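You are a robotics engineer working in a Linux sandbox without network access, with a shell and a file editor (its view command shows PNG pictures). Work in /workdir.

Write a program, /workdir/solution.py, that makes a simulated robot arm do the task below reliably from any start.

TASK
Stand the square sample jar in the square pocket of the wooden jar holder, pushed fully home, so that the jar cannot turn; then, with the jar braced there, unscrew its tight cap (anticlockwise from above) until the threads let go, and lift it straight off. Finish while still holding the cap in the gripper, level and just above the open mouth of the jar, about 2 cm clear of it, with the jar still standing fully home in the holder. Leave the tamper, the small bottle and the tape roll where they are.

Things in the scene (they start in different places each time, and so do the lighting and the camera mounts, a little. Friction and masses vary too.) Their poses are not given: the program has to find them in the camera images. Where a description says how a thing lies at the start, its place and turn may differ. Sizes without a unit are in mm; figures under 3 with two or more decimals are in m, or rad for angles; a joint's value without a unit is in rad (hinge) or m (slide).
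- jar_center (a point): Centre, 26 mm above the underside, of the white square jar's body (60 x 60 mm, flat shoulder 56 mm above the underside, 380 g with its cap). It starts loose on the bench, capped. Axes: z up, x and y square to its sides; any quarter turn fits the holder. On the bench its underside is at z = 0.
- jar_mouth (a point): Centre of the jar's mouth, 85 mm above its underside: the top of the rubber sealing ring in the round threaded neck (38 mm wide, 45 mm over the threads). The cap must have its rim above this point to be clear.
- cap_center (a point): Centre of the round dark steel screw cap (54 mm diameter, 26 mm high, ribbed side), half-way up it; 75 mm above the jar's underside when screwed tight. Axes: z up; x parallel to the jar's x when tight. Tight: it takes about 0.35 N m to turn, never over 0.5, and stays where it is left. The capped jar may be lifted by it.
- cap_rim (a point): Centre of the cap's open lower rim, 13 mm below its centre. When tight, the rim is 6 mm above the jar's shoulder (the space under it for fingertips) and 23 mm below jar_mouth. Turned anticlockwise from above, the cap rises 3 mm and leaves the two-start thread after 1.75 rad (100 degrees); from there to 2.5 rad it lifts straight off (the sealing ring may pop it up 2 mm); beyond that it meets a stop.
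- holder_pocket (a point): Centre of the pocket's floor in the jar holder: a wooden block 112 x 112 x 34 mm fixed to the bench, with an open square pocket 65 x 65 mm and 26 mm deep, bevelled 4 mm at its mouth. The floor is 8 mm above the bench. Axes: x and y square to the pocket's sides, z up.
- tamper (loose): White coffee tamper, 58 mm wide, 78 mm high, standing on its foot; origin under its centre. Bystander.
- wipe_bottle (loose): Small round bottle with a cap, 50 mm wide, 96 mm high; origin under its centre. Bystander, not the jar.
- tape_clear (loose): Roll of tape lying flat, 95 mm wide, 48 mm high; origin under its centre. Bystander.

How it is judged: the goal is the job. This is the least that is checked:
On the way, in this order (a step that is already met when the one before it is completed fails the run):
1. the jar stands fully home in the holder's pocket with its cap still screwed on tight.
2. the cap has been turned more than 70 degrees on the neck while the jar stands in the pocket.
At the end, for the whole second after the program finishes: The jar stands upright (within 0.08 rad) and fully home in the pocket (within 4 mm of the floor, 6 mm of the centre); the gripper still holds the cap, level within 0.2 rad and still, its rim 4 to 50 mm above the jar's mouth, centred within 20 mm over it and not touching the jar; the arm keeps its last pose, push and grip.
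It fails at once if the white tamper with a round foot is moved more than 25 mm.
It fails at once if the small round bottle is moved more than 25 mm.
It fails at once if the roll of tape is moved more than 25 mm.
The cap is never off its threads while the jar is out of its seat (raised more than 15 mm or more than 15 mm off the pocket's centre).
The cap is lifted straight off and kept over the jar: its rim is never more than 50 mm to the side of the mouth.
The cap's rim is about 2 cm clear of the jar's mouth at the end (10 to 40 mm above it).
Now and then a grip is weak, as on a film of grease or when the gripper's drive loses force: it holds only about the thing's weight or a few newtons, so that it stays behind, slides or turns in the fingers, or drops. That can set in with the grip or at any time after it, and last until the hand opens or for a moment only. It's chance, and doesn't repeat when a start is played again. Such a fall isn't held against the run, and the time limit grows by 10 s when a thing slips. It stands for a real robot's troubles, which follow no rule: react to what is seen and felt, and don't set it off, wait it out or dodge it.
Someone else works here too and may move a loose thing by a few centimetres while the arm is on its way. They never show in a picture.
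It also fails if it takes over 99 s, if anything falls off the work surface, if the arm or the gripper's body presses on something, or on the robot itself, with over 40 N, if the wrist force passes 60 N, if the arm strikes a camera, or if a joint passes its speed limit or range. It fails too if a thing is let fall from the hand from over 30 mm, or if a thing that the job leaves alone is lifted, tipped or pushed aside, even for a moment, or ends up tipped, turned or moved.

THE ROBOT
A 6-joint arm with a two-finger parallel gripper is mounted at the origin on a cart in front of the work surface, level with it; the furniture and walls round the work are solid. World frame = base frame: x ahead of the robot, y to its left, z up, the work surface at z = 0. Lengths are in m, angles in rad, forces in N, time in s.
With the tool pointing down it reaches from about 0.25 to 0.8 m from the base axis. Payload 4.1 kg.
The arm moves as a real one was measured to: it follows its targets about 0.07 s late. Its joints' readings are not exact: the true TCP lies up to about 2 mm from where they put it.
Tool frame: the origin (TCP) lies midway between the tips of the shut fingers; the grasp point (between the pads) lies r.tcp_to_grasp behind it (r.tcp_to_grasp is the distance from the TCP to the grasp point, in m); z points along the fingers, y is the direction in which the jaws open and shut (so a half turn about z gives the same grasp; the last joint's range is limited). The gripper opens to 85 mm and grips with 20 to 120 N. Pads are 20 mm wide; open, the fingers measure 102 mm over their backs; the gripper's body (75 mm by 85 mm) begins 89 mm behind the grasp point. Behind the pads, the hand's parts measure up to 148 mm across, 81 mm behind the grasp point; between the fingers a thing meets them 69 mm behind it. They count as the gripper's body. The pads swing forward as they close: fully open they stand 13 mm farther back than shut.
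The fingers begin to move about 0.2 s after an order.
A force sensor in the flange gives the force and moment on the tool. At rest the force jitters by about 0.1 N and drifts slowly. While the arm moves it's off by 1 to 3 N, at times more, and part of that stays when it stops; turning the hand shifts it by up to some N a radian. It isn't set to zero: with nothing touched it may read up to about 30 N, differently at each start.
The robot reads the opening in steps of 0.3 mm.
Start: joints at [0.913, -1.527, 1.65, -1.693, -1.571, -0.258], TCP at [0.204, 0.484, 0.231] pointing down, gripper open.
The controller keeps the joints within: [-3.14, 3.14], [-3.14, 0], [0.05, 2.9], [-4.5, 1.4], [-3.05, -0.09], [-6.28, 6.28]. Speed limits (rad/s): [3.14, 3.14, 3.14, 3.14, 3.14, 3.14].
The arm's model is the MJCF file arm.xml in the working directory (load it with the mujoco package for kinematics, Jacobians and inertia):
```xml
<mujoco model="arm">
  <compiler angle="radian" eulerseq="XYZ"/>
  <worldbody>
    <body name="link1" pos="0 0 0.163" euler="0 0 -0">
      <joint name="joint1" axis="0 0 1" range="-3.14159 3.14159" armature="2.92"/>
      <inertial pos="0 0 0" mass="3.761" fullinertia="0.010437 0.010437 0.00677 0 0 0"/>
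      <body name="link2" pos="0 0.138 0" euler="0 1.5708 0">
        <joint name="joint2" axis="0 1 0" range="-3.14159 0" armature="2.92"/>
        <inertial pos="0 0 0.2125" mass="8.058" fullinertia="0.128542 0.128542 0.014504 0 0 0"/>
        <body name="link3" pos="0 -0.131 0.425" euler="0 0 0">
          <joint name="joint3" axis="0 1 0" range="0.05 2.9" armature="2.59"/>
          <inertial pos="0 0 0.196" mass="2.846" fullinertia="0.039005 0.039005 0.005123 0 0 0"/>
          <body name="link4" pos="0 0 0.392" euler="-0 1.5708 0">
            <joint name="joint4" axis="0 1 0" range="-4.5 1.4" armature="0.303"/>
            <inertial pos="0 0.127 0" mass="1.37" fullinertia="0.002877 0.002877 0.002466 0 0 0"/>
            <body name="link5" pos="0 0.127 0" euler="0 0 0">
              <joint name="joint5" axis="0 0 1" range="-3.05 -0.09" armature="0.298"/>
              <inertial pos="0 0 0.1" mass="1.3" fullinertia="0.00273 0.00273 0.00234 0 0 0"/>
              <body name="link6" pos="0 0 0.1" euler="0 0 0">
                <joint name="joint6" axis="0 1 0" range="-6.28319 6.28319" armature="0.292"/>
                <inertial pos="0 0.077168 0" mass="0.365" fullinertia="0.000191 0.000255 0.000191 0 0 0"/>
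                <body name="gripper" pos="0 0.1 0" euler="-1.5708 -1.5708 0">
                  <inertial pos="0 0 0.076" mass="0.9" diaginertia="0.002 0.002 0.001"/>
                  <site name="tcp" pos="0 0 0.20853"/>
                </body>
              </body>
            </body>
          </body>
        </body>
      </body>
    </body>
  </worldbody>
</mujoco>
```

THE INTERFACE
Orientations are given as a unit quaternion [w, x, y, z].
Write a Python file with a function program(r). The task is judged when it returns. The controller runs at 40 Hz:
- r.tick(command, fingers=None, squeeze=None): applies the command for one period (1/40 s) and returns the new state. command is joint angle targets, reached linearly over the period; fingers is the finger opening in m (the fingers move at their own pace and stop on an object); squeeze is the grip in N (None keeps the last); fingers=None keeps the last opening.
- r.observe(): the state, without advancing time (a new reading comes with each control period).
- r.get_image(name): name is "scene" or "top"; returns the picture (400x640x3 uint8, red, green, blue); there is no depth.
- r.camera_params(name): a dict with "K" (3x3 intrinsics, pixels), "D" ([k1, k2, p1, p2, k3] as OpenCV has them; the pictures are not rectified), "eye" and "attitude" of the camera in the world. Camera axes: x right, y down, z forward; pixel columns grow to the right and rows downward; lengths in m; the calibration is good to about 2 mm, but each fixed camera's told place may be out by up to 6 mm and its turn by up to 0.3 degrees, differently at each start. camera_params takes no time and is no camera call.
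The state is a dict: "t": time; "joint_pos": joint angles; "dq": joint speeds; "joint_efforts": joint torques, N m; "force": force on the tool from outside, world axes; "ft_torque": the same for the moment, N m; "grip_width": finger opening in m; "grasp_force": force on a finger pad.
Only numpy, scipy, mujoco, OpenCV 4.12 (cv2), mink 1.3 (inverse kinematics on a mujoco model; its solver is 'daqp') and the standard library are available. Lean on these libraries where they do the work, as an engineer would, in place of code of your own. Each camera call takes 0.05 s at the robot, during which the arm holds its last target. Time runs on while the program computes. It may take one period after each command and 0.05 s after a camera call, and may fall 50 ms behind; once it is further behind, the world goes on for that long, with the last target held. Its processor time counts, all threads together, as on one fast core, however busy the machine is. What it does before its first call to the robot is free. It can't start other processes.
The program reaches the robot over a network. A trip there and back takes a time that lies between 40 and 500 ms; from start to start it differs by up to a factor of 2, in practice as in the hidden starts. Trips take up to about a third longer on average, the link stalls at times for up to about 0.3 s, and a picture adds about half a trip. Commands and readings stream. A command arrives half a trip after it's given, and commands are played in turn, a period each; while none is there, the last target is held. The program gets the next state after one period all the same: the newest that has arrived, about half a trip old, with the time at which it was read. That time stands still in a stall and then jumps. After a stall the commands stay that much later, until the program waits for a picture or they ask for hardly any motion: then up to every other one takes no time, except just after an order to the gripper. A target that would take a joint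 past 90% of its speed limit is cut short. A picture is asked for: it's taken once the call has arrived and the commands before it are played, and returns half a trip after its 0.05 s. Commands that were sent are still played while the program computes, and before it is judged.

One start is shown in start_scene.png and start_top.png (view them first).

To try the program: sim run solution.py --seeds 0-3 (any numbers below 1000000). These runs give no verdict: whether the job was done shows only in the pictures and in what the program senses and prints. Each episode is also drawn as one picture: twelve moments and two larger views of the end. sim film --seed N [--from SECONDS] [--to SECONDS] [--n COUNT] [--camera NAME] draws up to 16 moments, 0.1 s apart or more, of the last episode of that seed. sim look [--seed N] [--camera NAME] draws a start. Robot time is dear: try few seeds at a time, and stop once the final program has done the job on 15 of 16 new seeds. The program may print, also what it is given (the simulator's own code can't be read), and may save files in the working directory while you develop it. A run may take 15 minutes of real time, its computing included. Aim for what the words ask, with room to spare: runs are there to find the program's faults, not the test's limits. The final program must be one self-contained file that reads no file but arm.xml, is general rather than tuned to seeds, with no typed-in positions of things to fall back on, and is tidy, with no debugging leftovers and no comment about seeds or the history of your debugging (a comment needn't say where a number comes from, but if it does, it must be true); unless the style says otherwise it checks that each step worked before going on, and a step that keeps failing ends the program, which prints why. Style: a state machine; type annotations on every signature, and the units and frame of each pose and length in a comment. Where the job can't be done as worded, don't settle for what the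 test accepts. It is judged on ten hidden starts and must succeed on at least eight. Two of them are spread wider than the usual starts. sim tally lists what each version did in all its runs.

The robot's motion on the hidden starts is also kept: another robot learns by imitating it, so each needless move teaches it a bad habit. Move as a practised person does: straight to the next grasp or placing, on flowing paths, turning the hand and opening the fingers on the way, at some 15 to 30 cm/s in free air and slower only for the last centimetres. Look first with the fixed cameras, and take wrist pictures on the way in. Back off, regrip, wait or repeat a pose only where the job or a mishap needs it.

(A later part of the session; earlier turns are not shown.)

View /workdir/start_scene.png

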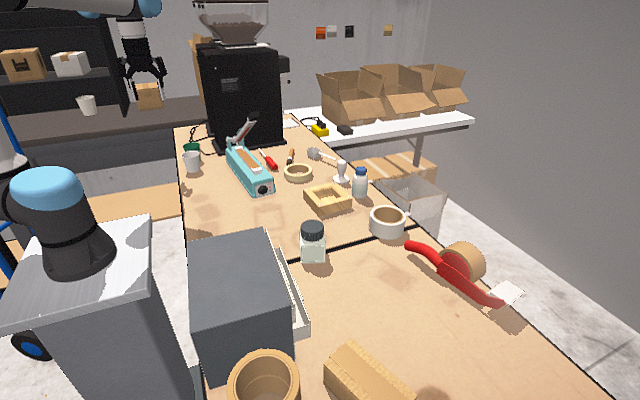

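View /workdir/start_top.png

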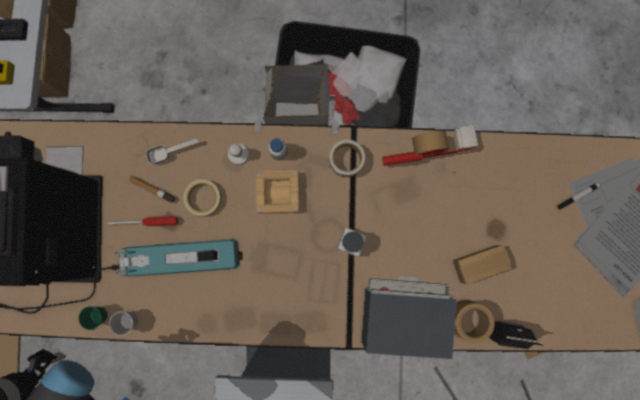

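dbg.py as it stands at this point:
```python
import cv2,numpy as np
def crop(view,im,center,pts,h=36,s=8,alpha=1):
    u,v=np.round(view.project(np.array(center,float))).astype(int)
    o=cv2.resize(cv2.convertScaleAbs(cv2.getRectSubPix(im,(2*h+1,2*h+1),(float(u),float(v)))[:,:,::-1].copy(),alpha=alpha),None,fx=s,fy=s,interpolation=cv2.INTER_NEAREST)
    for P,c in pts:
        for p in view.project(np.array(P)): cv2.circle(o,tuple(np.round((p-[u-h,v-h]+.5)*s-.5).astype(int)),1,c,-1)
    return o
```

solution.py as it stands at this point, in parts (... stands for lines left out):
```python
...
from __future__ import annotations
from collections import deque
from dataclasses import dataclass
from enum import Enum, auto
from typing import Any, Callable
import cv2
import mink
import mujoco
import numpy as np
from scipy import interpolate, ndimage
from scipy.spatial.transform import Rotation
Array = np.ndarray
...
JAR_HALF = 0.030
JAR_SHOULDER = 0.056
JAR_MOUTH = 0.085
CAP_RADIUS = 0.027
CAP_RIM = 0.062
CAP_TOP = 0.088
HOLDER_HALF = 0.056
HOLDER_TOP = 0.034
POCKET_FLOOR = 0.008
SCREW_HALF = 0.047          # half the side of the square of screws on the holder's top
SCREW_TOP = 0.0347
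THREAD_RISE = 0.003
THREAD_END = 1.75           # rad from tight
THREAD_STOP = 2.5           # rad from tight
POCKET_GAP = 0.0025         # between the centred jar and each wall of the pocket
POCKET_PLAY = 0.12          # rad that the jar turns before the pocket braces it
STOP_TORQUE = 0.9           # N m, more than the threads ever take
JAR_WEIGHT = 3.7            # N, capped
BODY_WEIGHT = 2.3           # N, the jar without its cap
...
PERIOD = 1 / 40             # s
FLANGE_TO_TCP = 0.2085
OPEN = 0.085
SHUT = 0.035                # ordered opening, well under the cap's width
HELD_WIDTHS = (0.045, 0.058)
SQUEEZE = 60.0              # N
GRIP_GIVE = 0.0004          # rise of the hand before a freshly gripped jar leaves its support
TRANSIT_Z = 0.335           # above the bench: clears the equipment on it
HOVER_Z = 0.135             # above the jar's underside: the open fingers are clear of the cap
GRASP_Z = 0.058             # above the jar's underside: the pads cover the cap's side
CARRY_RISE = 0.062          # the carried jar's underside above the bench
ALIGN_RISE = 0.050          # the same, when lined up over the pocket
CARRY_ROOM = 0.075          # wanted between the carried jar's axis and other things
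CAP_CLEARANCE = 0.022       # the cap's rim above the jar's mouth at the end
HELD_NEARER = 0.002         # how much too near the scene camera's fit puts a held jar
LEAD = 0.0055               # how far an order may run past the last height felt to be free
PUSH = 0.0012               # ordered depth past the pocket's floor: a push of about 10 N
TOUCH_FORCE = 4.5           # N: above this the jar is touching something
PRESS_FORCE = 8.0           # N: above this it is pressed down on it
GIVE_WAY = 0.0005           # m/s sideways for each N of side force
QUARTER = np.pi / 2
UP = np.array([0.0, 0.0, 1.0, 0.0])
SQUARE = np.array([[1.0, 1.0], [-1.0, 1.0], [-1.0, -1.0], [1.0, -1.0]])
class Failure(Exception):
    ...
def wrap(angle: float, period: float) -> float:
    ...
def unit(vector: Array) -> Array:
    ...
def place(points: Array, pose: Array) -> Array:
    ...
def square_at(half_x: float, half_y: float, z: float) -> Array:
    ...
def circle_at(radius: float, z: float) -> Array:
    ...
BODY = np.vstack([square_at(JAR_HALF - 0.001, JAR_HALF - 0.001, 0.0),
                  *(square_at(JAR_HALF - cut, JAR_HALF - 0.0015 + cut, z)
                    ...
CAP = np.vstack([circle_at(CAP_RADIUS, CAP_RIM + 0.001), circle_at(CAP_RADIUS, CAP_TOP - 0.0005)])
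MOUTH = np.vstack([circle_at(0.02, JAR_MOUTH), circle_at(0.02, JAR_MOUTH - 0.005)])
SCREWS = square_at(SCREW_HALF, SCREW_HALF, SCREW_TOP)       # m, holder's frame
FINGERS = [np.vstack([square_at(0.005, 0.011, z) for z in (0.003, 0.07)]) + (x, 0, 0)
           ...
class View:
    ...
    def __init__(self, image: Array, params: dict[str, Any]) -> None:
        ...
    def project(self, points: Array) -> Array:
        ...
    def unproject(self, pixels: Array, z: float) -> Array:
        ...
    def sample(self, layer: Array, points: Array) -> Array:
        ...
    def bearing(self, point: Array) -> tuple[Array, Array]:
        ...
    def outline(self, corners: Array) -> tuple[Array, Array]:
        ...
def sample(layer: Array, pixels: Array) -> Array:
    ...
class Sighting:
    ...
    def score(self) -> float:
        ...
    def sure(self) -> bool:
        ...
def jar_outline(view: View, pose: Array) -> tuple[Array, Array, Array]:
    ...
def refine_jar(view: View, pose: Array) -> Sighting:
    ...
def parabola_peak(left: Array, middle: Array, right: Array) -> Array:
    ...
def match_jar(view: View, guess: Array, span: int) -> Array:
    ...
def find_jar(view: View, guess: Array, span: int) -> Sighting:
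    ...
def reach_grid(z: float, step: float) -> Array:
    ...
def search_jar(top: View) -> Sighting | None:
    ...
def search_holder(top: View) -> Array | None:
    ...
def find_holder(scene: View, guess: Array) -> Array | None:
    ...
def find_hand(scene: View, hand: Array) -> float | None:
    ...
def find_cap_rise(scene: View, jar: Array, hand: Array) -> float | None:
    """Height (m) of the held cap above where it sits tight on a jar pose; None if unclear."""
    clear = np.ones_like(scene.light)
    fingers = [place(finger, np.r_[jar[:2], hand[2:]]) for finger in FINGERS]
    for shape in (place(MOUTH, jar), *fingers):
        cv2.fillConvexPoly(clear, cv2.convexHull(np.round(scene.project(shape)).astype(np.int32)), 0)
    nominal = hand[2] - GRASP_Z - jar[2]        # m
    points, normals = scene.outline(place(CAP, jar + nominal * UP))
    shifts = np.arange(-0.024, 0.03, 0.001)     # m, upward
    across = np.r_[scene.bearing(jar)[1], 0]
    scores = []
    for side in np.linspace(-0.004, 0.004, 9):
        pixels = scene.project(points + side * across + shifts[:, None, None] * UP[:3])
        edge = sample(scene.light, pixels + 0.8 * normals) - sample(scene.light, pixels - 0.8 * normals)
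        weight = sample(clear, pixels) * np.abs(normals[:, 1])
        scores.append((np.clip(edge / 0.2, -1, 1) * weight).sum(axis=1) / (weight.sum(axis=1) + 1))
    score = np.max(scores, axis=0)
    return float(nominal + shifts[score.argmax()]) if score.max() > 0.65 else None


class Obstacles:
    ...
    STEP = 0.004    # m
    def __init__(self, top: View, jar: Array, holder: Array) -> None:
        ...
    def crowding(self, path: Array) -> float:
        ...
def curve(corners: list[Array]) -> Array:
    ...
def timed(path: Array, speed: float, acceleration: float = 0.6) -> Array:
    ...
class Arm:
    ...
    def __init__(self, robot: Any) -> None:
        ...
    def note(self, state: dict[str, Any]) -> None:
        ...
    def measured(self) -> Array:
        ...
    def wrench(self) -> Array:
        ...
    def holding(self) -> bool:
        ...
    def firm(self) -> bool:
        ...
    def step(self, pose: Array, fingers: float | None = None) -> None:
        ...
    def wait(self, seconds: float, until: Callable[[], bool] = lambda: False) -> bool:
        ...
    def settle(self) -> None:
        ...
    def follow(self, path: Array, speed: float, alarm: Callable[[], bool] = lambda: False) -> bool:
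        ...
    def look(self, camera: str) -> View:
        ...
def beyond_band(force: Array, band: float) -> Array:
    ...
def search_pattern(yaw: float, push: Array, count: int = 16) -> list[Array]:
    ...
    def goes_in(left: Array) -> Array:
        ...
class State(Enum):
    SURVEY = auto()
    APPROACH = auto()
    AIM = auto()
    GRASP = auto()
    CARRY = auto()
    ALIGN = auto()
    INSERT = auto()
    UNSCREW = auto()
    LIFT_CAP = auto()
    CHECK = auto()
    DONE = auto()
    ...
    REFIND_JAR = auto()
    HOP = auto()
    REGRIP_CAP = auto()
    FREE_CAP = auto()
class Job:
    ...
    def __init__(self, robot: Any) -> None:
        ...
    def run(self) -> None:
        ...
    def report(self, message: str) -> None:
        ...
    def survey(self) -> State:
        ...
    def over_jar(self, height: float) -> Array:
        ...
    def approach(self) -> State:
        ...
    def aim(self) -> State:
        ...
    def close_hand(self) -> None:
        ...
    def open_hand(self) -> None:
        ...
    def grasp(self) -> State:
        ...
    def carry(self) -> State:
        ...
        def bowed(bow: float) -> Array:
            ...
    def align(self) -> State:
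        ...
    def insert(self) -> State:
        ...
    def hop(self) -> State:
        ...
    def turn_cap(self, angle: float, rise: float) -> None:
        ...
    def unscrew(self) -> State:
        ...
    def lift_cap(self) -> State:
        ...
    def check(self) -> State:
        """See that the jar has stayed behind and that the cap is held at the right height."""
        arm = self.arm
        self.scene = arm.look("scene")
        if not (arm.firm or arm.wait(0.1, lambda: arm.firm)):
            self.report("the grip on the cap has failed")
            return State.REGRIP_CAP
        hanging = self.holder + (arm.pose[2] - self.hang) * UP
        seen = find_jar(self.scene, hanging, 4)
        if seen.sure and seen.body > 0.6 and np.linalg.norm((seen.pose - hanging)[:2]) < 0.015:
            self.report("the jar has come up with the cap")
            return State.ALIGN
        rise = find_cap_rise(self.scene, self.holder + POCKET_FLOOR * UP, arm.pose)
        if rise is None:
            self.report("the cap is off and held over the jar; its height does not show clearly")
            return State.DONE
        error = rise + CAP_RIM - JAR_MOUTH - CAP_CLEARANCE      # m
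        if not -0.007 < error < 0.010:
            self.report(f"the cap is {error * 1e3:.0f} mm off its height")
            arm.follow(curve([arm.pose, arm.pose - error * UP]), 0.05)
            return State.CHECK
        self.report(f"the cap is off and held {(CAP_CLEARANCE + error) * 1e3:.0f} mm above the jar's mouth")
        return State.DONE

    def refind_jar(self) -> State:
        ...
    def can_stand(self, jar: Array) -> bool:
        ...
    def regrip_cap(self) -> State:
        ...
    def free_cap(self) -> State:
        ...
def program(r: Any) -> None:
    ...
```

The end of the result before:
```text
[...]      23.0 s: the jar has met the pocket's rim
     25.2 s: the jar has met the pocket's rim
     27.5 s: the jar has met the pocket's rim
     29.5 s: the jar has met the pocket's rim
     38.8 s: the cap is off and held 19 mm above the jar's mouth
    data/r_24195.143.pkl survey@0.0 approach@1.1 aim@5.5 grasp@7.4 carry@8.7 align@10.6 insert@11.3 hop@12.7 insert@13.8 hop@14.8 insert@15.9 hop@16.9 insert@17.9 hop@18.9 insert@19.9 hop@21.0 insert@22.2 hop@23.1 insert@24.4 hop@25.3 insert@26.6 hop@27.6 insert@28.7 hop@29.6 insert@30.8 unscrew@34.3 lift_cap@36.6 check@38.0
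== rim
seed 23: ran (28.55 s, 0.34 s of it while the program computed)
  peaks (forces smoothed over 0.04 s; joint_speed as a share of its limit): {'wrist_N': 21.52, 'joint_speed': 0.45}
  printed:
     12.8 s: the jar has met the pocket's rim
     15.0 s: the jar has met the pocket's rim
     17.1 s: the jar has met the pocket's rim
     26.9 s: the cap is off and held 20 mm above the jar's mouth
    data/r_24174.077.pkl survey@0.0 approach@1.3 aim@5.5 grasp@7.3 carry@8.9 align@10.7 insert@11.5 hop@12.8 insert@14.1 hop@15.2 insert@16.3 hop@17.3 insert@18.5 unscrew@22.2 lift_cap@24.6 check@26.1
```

```bash
cd /workdir; python - <<'E'
import pickle,glob
from solution import *
from dbg import crop
log,pics=pickle.load(open('data/r_24162.634.pkl','rb'));L=[]
for tag,n,im,p,pose,v in pics[-2:]:
    S=View(im,p);j=v['holder']+POCKET_FLOOR*UP;r=find_cap_rise(S,j,pose);k=pose[2]-v['hang']-POCKET_FLOOR;print(r,k)
    L.append(crop(S,im,pose[:3],[(S.outline(place(CAP,j+r*UP))[0],(0,0,255)),(S.outline(place(CAP,j+k*UP))[0],(0,255,0))]))
cv2.imwrite('pics/b.png',np.hstack(L))
E
```

View /workdir/pics/b.png

```text
0.03661142718599337 0.044698274197153234
0.05000000000000001 0.05308684701115987
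```

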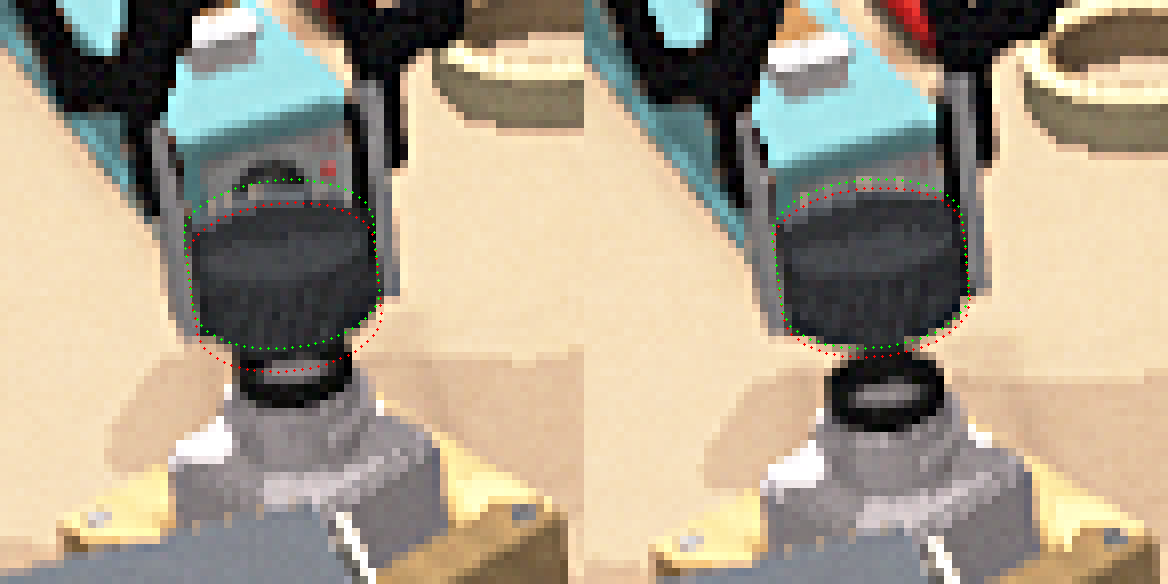

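```bash
cd /workdir; cat > tilt.py <<'E'
import pickle,glob,sys
from solution import *
from dbg import crop
def fit(scene,jar,hand):
    clear=np.ones_like(scene.light)
    for shape in (place(MOUTH,jar),*[place(f,np.r_[jar[:2],hand[2:]]) for f in FINGERS]):
        cv2.fillConvexPoly(clear,cv2.convexHull(np.round(scene.project(shape)).astype(np.int32)),0)
    c=np.r_[jar[:2],hand[2]-GRASP_Z+.075];ax=np.array([np.cos(hand[3]),np.sin(hand[3]),0]);across=np.r_[scene.bearing(jar)[1],0]
    res=[]
    for t in np.arange(-.3,.301,.02):
        P,n=scene.outline(Rotation.from_rotvec(ax*t).apply(CAP-[0,0,.075])+c)
        sh=np.array([s*across+z*UP[:3] for s in np.arange(-.004,.0041,.001) for z in np.arange(-.012,.008,.0005)])
        px=scene.project(P+sh[:,None]);e=sample(scene.light,px+.5*n)-sample(scene.light,px-.5*n);w=sample(clear,px)
        sc=(np.tanh(e/.3)*w).sum(1)/w.sum(1);k=sc.argmax();res.append((sc[k],t,sh[k],P+sh[k]))
    return max(res,key=lambda r:r[0]),res[15][0]
L=[]
for f in sorted(glob.glob('data/r_*'))[int(sys.argv[1]):]:
    log,pics=pickle.load(open(f,'rb'))
    c=[x for x in pics if x[0]=='check']
    if not c: continue
    tag,n,im,p,pose,v=c[-1];S=View(im,p)
    (sc,t,sh,P),s0=fit(S,v['holder']+POCKET_FLOOR*UP,pose)
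    U=[l for l in log if l[0] in('unscrew','lift_cap')];M=np.array([l[3]['ft_torque'] for l in U])
    print(f[7:16],f'tilt {t:5.2f} sc {sc:.2f} level {s0:.2f} dz {sh[2]*1e3:.1f} gf {min(l[3]["grasp_force"] for l in U):.0f}')
    o=crop(S,im,pose[:3]+[0,0,.005],[],h=20,s=6);cv2.putText(o,f'{f[7:16]} {t:.2f}',(4,14),0,.5,(0,0,255));L.append((255*(o/255.)**.6).astype(np.uint8))
while len(L)%7:L.append(L[0]*0)
cv2.imwrite('pics/b.png',np.vstack([np.hstack(L[i:i+7]) for i in range(0,len(L),7)]))
E
python tilt.py 0; python plot2.py insert 24162.634 24174.077
```

View /workdir/pics/b.png

View /workdir/pics/a.png

```text
22620.436 tilt  0.00 sc 0.81 level 0.81 dz -1.5 gf 63
22620.559 tilt -0.02 sc 0.90 level 0.89 dz -1.5 gf 64
22624.077 tilt  0.02 sc 0.77 level 0.77 dz -1.0 gf 63
22624.863 tilt -0.10 sc 0.72 level 0.70 dz -6.0 gf 71
22764.598 tilt  0.26 sc 0.61 level 0.52 dz -3.5 gf 63
22983.074 tilt -0.04 sc 0.67 level 0.65 dz -2.0 gf 63
22984.752 tilt -0.04 sc 0.90 level 0.89 dz -1.5 gf 66
22985.240 tilt -0.04 sc 0.82 level 0.81 dz -2.0 gf 63
22987.034 tilt -0.10 sc 0.59 level 0.54 dz -3.5 gf 64
23014.254 tilt  0.02 sc 0.80 level 0.80 dz -2.0 gf 63
23026.280 tilt  0.00 sc 0.81 level 0.81 dz -2.0 gf 63
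23195.291 tilt  0.04 sc 0.68 level 0.66 dz -2.0 gf 64
23215.023 tilt -0.04 sc 0.83 level 0.82 dz -5.5 gf 63
23221.706 tilt  0.20 sc 0.82 level 0.80 dz -5.5 gf 62
23593.101 tilt  0.04 sc 0.69 level 0.69 dz -3.5 gf 63
23594.438 tilt  0.00 sc 0.83 level 0.83 dz -2.0 gf 63
23596.588 tilt -0.02 sc 0.14 level 0.13 dz -3.5 gf 64
23610.065 tilt -0.06 sc 0.91 level 0.89 dz -4.5 gf 62
24162.634 tilt -0.14 sc 0.59 level 0.44 dz -3.5 gf 63
24174.077 tilt  0.02 sc 0.59 level 0.58 dz -2.5 gf 64
24195.143 tilt -0.04 sc 0.85 level 0.85 dz -3.5 gf 63
```

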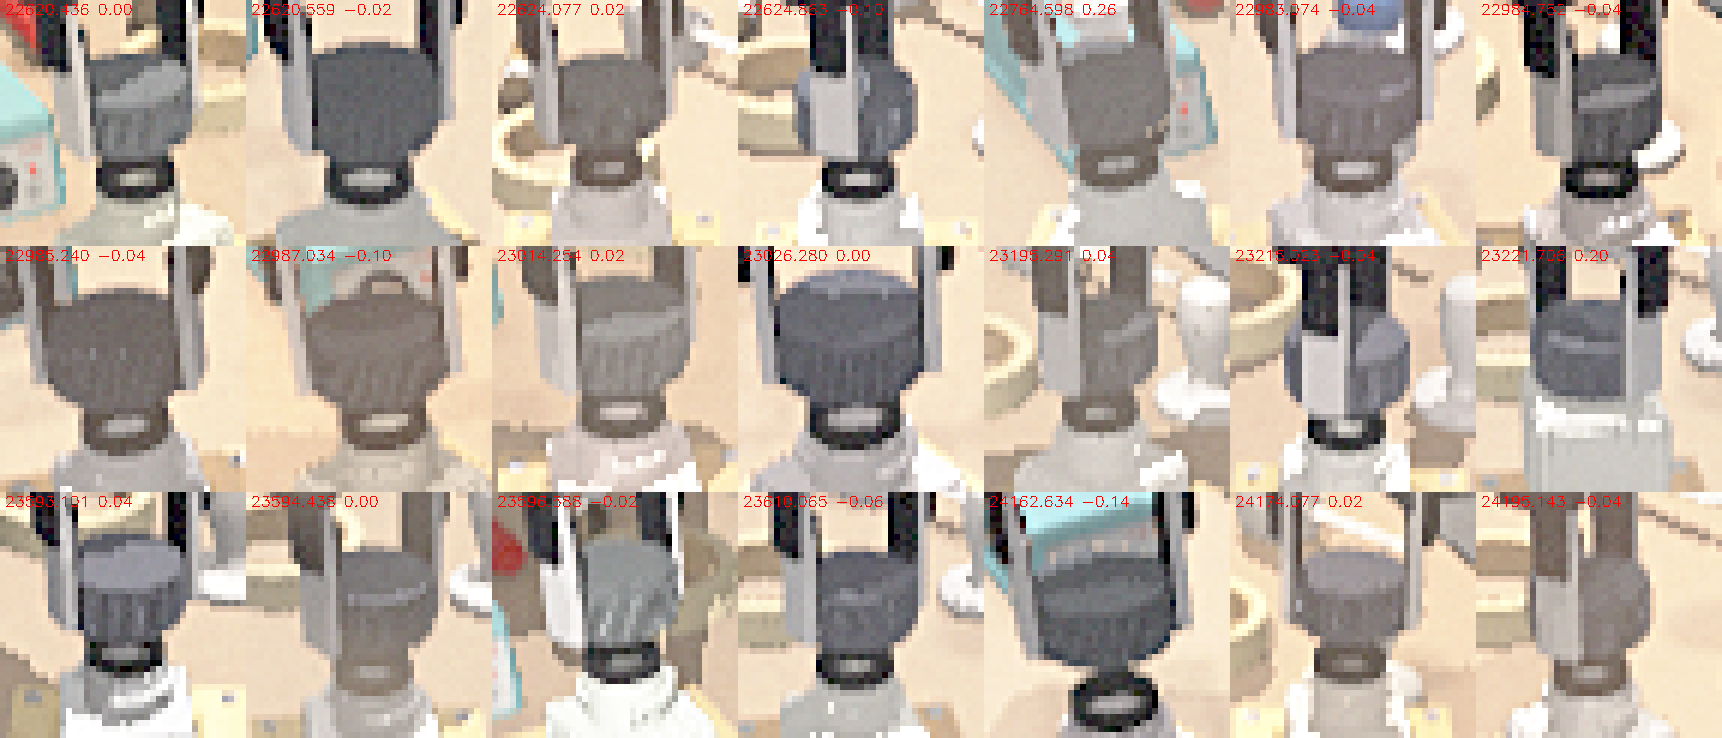

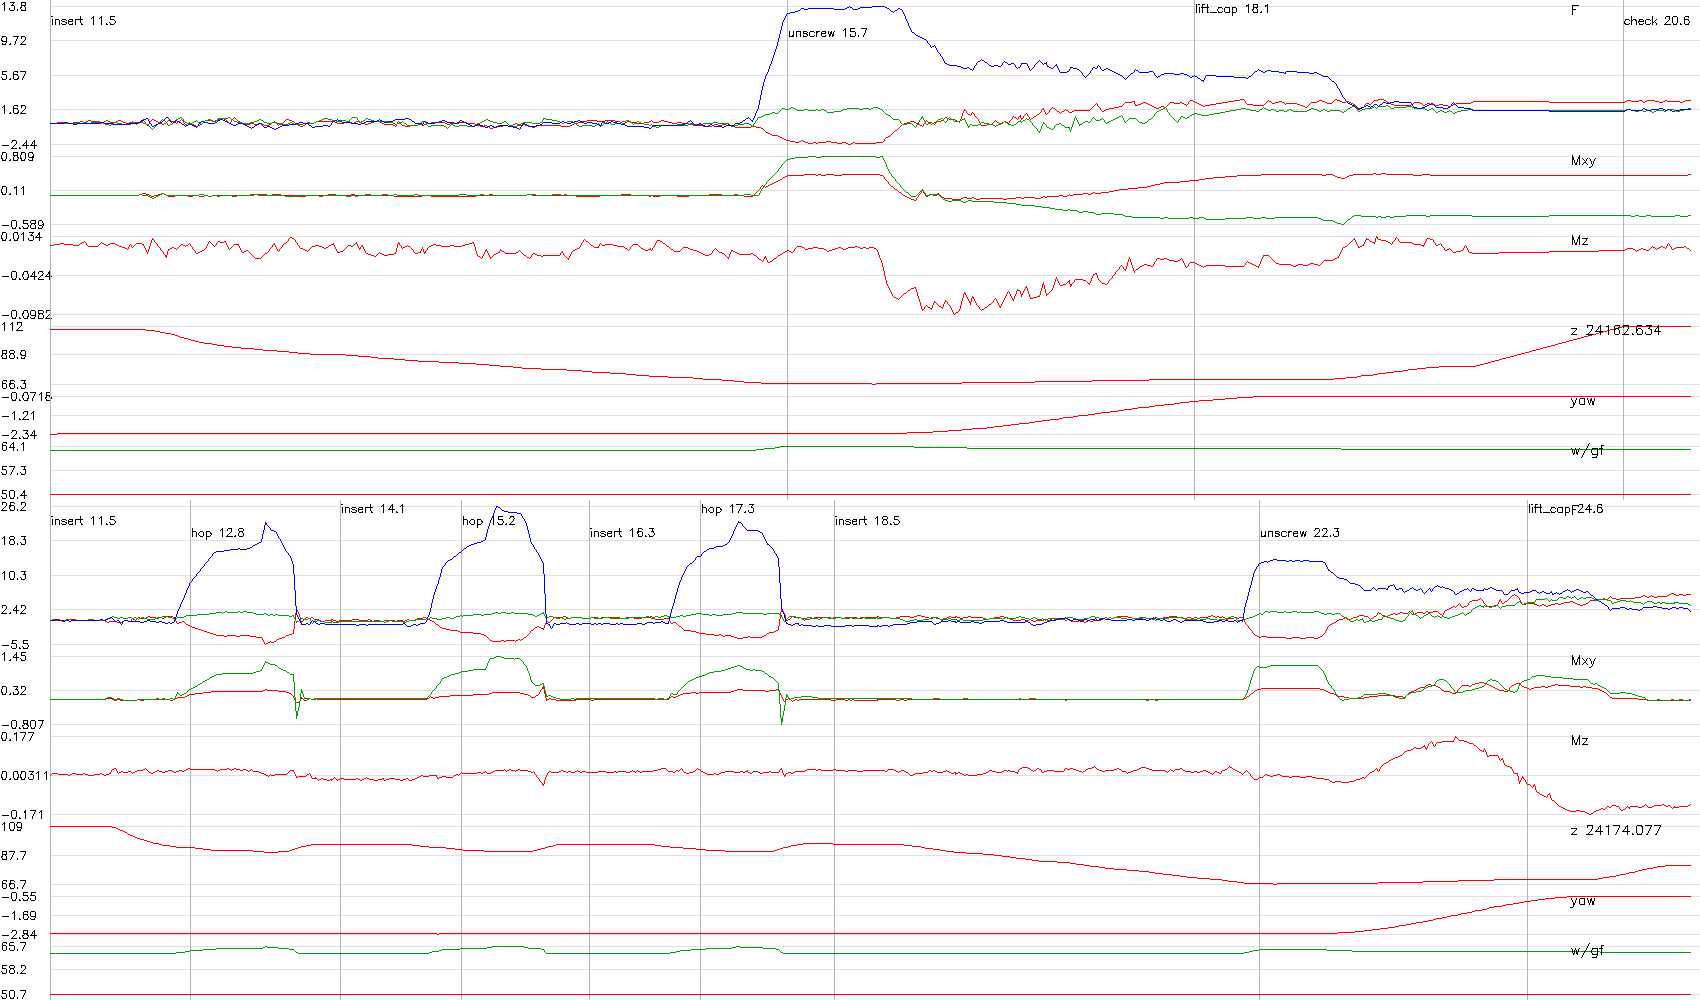

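```bash
cd /workdir; ls pics | grep _103; python - <<'E'
import pickle,glob
from solution import *
log,pics=pickle.load(open('data/r_24162.634.pkl','rb'));L=[]
c=np.round(View(*pics[-1][2:4]).project(pics[-1][4][:3]+[0,0,.015])).astype(int)
for k in (1,-2,-1):
    im=pics[k][2][c[1]-18:c[1]+18,c[0]-18:c[0]+18,::-1]
    L.append(cv2.resize(cv2.convertScaleAbs(im,alpha=1.6),None,fx=16,fy=16,interpolation=cv2.INTER_NEAREST))
import os
f=max(glob.glob('pics/film_*_103.png'),key=os.path.getmtime);F=cv2.imread(f)[675:,600:]
B=cv2.resize(cv2.convertScaleAbs(F[175:255,190:270],alpha=2.2),(576,576),interpolation=cv2.INTER_CUBIC)
cv2.imwrite('pics/b.png',np.vstack([np.hstack(L[:2]),np.hstack([L[2],B])]))
E
```

View /workdir/pics/b.png

```text
film_59_103.png
film_60_103.png
film_64_103.png
film_66_103.png
```

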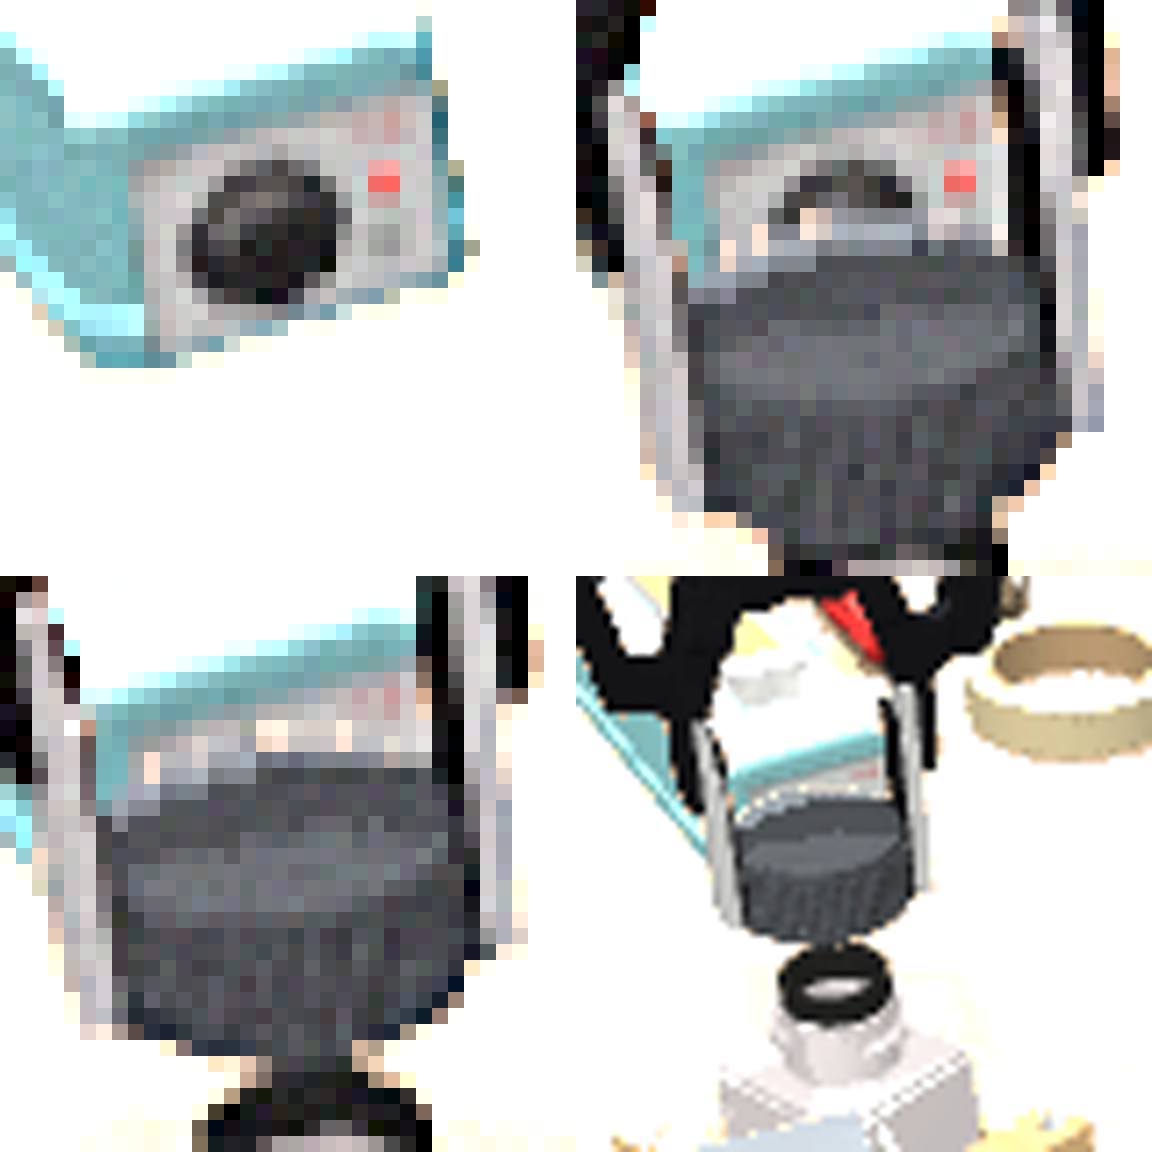

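```bash
cd /workdir; python - <<'E'
s=open('solution.py').read()
def rep(a,b,n=1):
    global s
    assert s.count(a)==n,(a,s.count(a)); s=s.replace(a,b)
rep('''        weight = sample(clear, pixels) * np.abs(normals[:, 1])
''','''        weight = sample(clear, pixels) * trust
''')
rep('''    scores = []
    for side in np.linspace''','''    trust = np.abs(normals[:, 1]) * np.where(normals[:, 1] > 0, 1.0, 0.3)   # shadows cross the cap's top
    scores = []
    for side in np.linspace''')
rep("if not -0.007 < error < 0.010:","if not -0.009 < error < 0.010:")
open('solution.py','w').write(s)
E
python - <<'E'
import pickle,glob
from solution import *
for d in (0,.012,-.015):
  o=[]
  for f in sorted(glob.glob('data/r_*')):
    log,pics=pickle.load(open(f,'rb'))
    if pics[-1][0]!='check':continue
    for tag,n,im,p,pose,v in pics[-2:]:
        if tag!='check':continue
        r=find_cap_rise(View(im,p),v['holder']+POCKET_FLOOR*UP,pose+d*UP);o.append(r and round((r-(pose[2]-v['hang']-POCKET_FLOOR))*1e3))
  print(d,o)
E
```

```text
0 [-1, 1, 0, -1, -5, -2, 0, -1, -3, -1, -1, -2, -3, -3, 1, None, -3, -6, -3, -3, -3]
0.012 [-2, 0, 0, -4, None, -2, -2, -3, -4, 0, -2, None, -5, -2, -3, None, -5, -6, -3, -3, -5]
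-0.015 [-1, 0, 0, -1, -4, -2, 0, -2, -4, -1, -1, -2, -4, -2, 0, None, -2, -7, -3, -3, -3]
```

```bash
cd /workdir; md5sum solution.py; sim run solution.py --seeds 200-207 | tee v1 | grep -v -e printed -e drawn
```

```text
4d60a2197ea9480276b96a58cce030ca  solution.py
seed 200: ran (19.18 s, 0.32 s of it while the program computed)
  peaks (forces smoothed over 0.04 s; joint_speed as a share of its limit): {'wrist_N': 10.06, 'joint_speed': 0.45}
     17.8 s: the cap is off and held 18 mm above the jar's mouth
seed 201: ran (21.59 s, 0.31 s of it while the program computed)
  peaks (forces smoothed over 0.04 s; joint_speed as a share of its limit): {'wrist_N': 10.28, 'joint_speed': 0.45}
     20.1 s: the cap is off and held 20 mm above the jar's mouth
seed 202: ran (18.51 s, 0.29 s of it while the program computed)
  peaks (forces smoothed over 0.04 s; joint_speed as a share of its limit): {'wrist_N': 10.9, 'joint_speed': 0.45}
     17.1 s: the cap is off and held 18 mm above the jar's mouth
seed 203: ran (21.52 s, 0.3 s of it while the program computed)
  peaks (forces smoothed over 0.04 s; joint_speed as a share of its limit): {'wrist_N': 10.09, 'joint_speed': 0.44}
     20.0 s: the cap is off and held 20 mm above the jar's mouth
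seed 204: ran (20.95 s, 0.3 s of it while the program computed)
  peaks (forces smoothed over 0.04 s; joint_speed as a share of its limit): {'wrist_N': 10.56, 'joint_speed': 0.45}
     19.4 s: the cap is off and held 19 mm above the jar's mouth
seed 205: ran (21.33 s, 0.3 s of it while the program computed)
  peaks (forces smoothed over 0.04 s; joint_speed as a share of its limit): {'wrist_N': 10.47, 'joint_speed': 0.45}
     19.8 s: the cap is off and held 22 mm above the jar's mouth
seed 206: ran (19.42 s, 0.26 s of it while the program computed)
  peaks (forces smoothed over 0.04 s; joint_speed as a share of its limit): {'wrist_N': 10.29, 'joint_speed': 0.45}
     17.9 s: the cap is off and held 17 mm above the jar's mouth
seed 207: ran (19.41 s, 0.28 s of it while the program computed)
  peaks (forces smoothed over 0.04 s; joint_speed as a share of its limit): {'wrist_N': 10.49, 'joint_speed': 0.45}
     17.9 s: the cap is off and held 19 mm above the jar's mouth
8 run
```

```bash
cd /workdir; sim run solution.py --seeds 208-215 | tee v2 | grep -v -e printed -e drawn; python - <<'E'
import re,cv2,numpy as np
L=[]
for f in re.findall(r'picture: (\S+)',open('v1').read()+open('v2').read()):
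    o=cv2.resize(cv2.convertScaleAbs(cv2.imread(f)[825:985,780:1000],alpha=1.4),None,fx=2,fy=2,interpolation=cv2.INTER_CUBIC);cv2.putText(o,f[-7:-4],(5,20),0,.7,(0,0,255),2);L.append(o)
cv2.imwrite('pics/b.png',np.vstack([np.hstack(L[i:i+4]) for i in range(0,16,4)]))
E
```

View /workdir/pics/b.png

```text
seed 208: ran (20.82 s, 0.29 s of it while the program computed)
  peaks (forces smoothed over 0.04 s; joint_speed as a share of its limit): {'wrist_N': 10.38, 'joint_speed': 0.45}
     19.3 s: the cap is off and held 20 mm above the jar's mouth
seed 209: ran (18.65 s, 0.31 s of it while the program computed)
  peaks (forces smoothed over 0.04 s; joint_speed as a share of its limit): {'wrist_N': 10.43, 'joint_speed': 0.44}
     17.2 s: the cap is off and held 21 mm above the jar's mouth
seed 210: ran (19.72 s, 0.3 s of it while the program computed)
  peaks (forces smoothed over 0.04 s; joint_speed as a share of its limit): {'wrist_N': 10.38, 'joint_speed': 0.45}
     18.3 s: the cap is off and held 19 mm above the jar's mouth
seed 211: ran (21.73 s, 0.29 s of it while the program computed)
  peaks (forces smoothed over 0.04 s; joint_speed as a share of its limit): {'wrist_N': 10.33, 'joint_speed': 0.45}
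     20.2 s: the cap is off and held 19 mm above the jar's mouth
seed 212: ran (20.05 s, 0.28 s of it while the program computed)
  peaks (forces smoothed over 0.04 s; joint_speed as a share of its limit): {'wrist_N': 10.22, 'joint_speed': 0.45}
     18.5 s: the cap is off and held 19 mm above the jar's mouth
seed 213: ran (21.34 s, 0.28 s of it while the program computed)
  peaks (forces smoothed over 0.04 s; joint_speed as a share of its limit): {'wrist_N': 10.28, 'joint_speed': 0.45}
     19.8 s: the cap is off and held 20 mm above the jar's mouth
seed 214: ran (19.75 s, 0.3 s of it while the program computed)
  peaks (forces smoothed over 0.04 s; joint_speed as a share of its limit): {'wrist_N': 10.11, 'joint_speed': 0.45}
     18.3 s: the cap is off and held 18 mm above the jar's mouth
seed 215: ran (19.07 s, 0.28 s of it while the program computed)
  peaks (forces smoothed over 0.04 s; joint_speed as a share of its limit): {'wrist_N': 10.33, 'joint_speed': 0.45}
     17.6 s: the cap is off and held 23 mm above the jar's mouth
8 run
```

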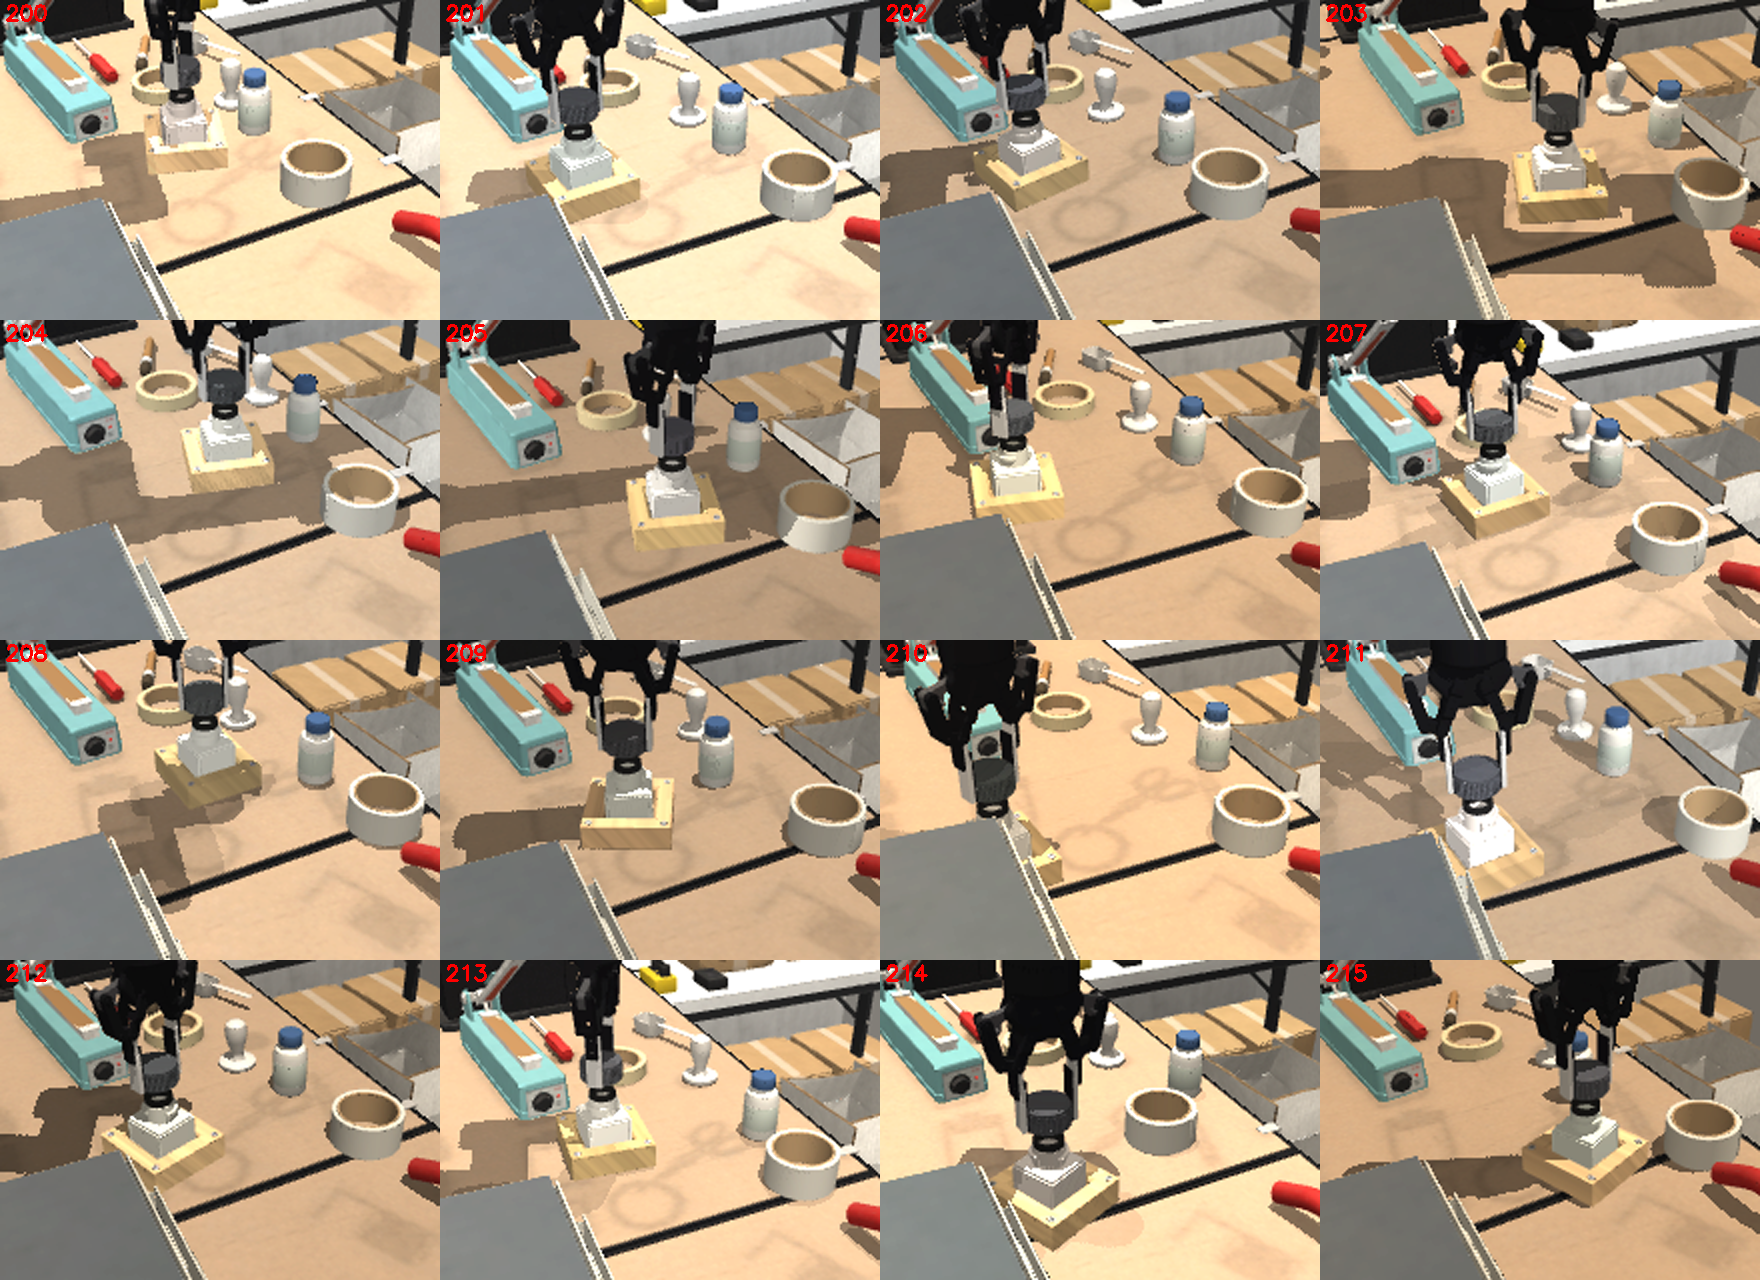

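```bash
cd /workdir && md5sum solution.py && wc -l solution.py && python -m py_compile solution.py && echo compiled; grep -n -i -E "seed|debug|TODO|imwrite|open\(" solution.py; sim tally
```

```text
4d60a2197ea9480276b96a58cce030ca  solution.py
963 solution.py
compiled
versions 1-14: 46 runs
version 15, devb.py: 1 runs, on seeds 12; peak wrist force 13 N, highest fall 0 mm, largest shift of a thing to be left alone 0 mm
version 16, dev_21.py: 1 runs, on seeds 21; peak wrist force 17 N, highest fall 0 mm, largest shift of a thing to be left alone 0 mm
version 17, dev_12.py: 1 runs, on seeds 12; peak wrist force 29 N, highest fall 28 mm, largest shift of a thing to be left alone 0 mm
version 18, dev_20.py: 1 runs, on seeds 20; peak wrist force 22 N, highest fall 30 mm, largest shift of a thing to be left alone 0 mm
version 19, dev_13.py: 1 runs, on seeds 13; peak wrist force 14 N, highest fall 8 mm, largest shift of a thing to be left alone 0 mm
version 20, solution.py: 8 runs, on seeds 100-107; peak wrist force 36 N, highest fall 1 mm, largest shift of a thing to be left alone 0 mm
version 21, dev.py: 1 runs, on seeds 103; peak wrist force 36 N, highest fall 1 mm, largest shift of a thing to be left alone 0 mm
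version 22, dev.py: 5 runs, on seeds 0,7-9,103; peak wrist force 11 N, highest fall 0 mm, largest shift of a thing to be left alone 0 mm
version 23, dev_103.py: 1 runs, on seeds 103; peak wrist force 11 N, highest fall 0 mm, largest shift of a thing to be left alone 0 mm
version 24, dev_23.py: 1 runs, on seeds 23; peak wrist force 22 N, highest fall 0 mm, largest shift of a thing to be left alone 0 mm
version 25, dev_22.py: 1 runs, on seeds 22; peak wrist force 29 N, highest fall 0 mm, largest shift of a thing to be left alone 0 mm
version 26, solution.py as it stands: 16 runs, on seeds 200-215; peak wrist force 11 N, highest fall 0 mm, largest shift of a thing to be left alone 0 mm
```

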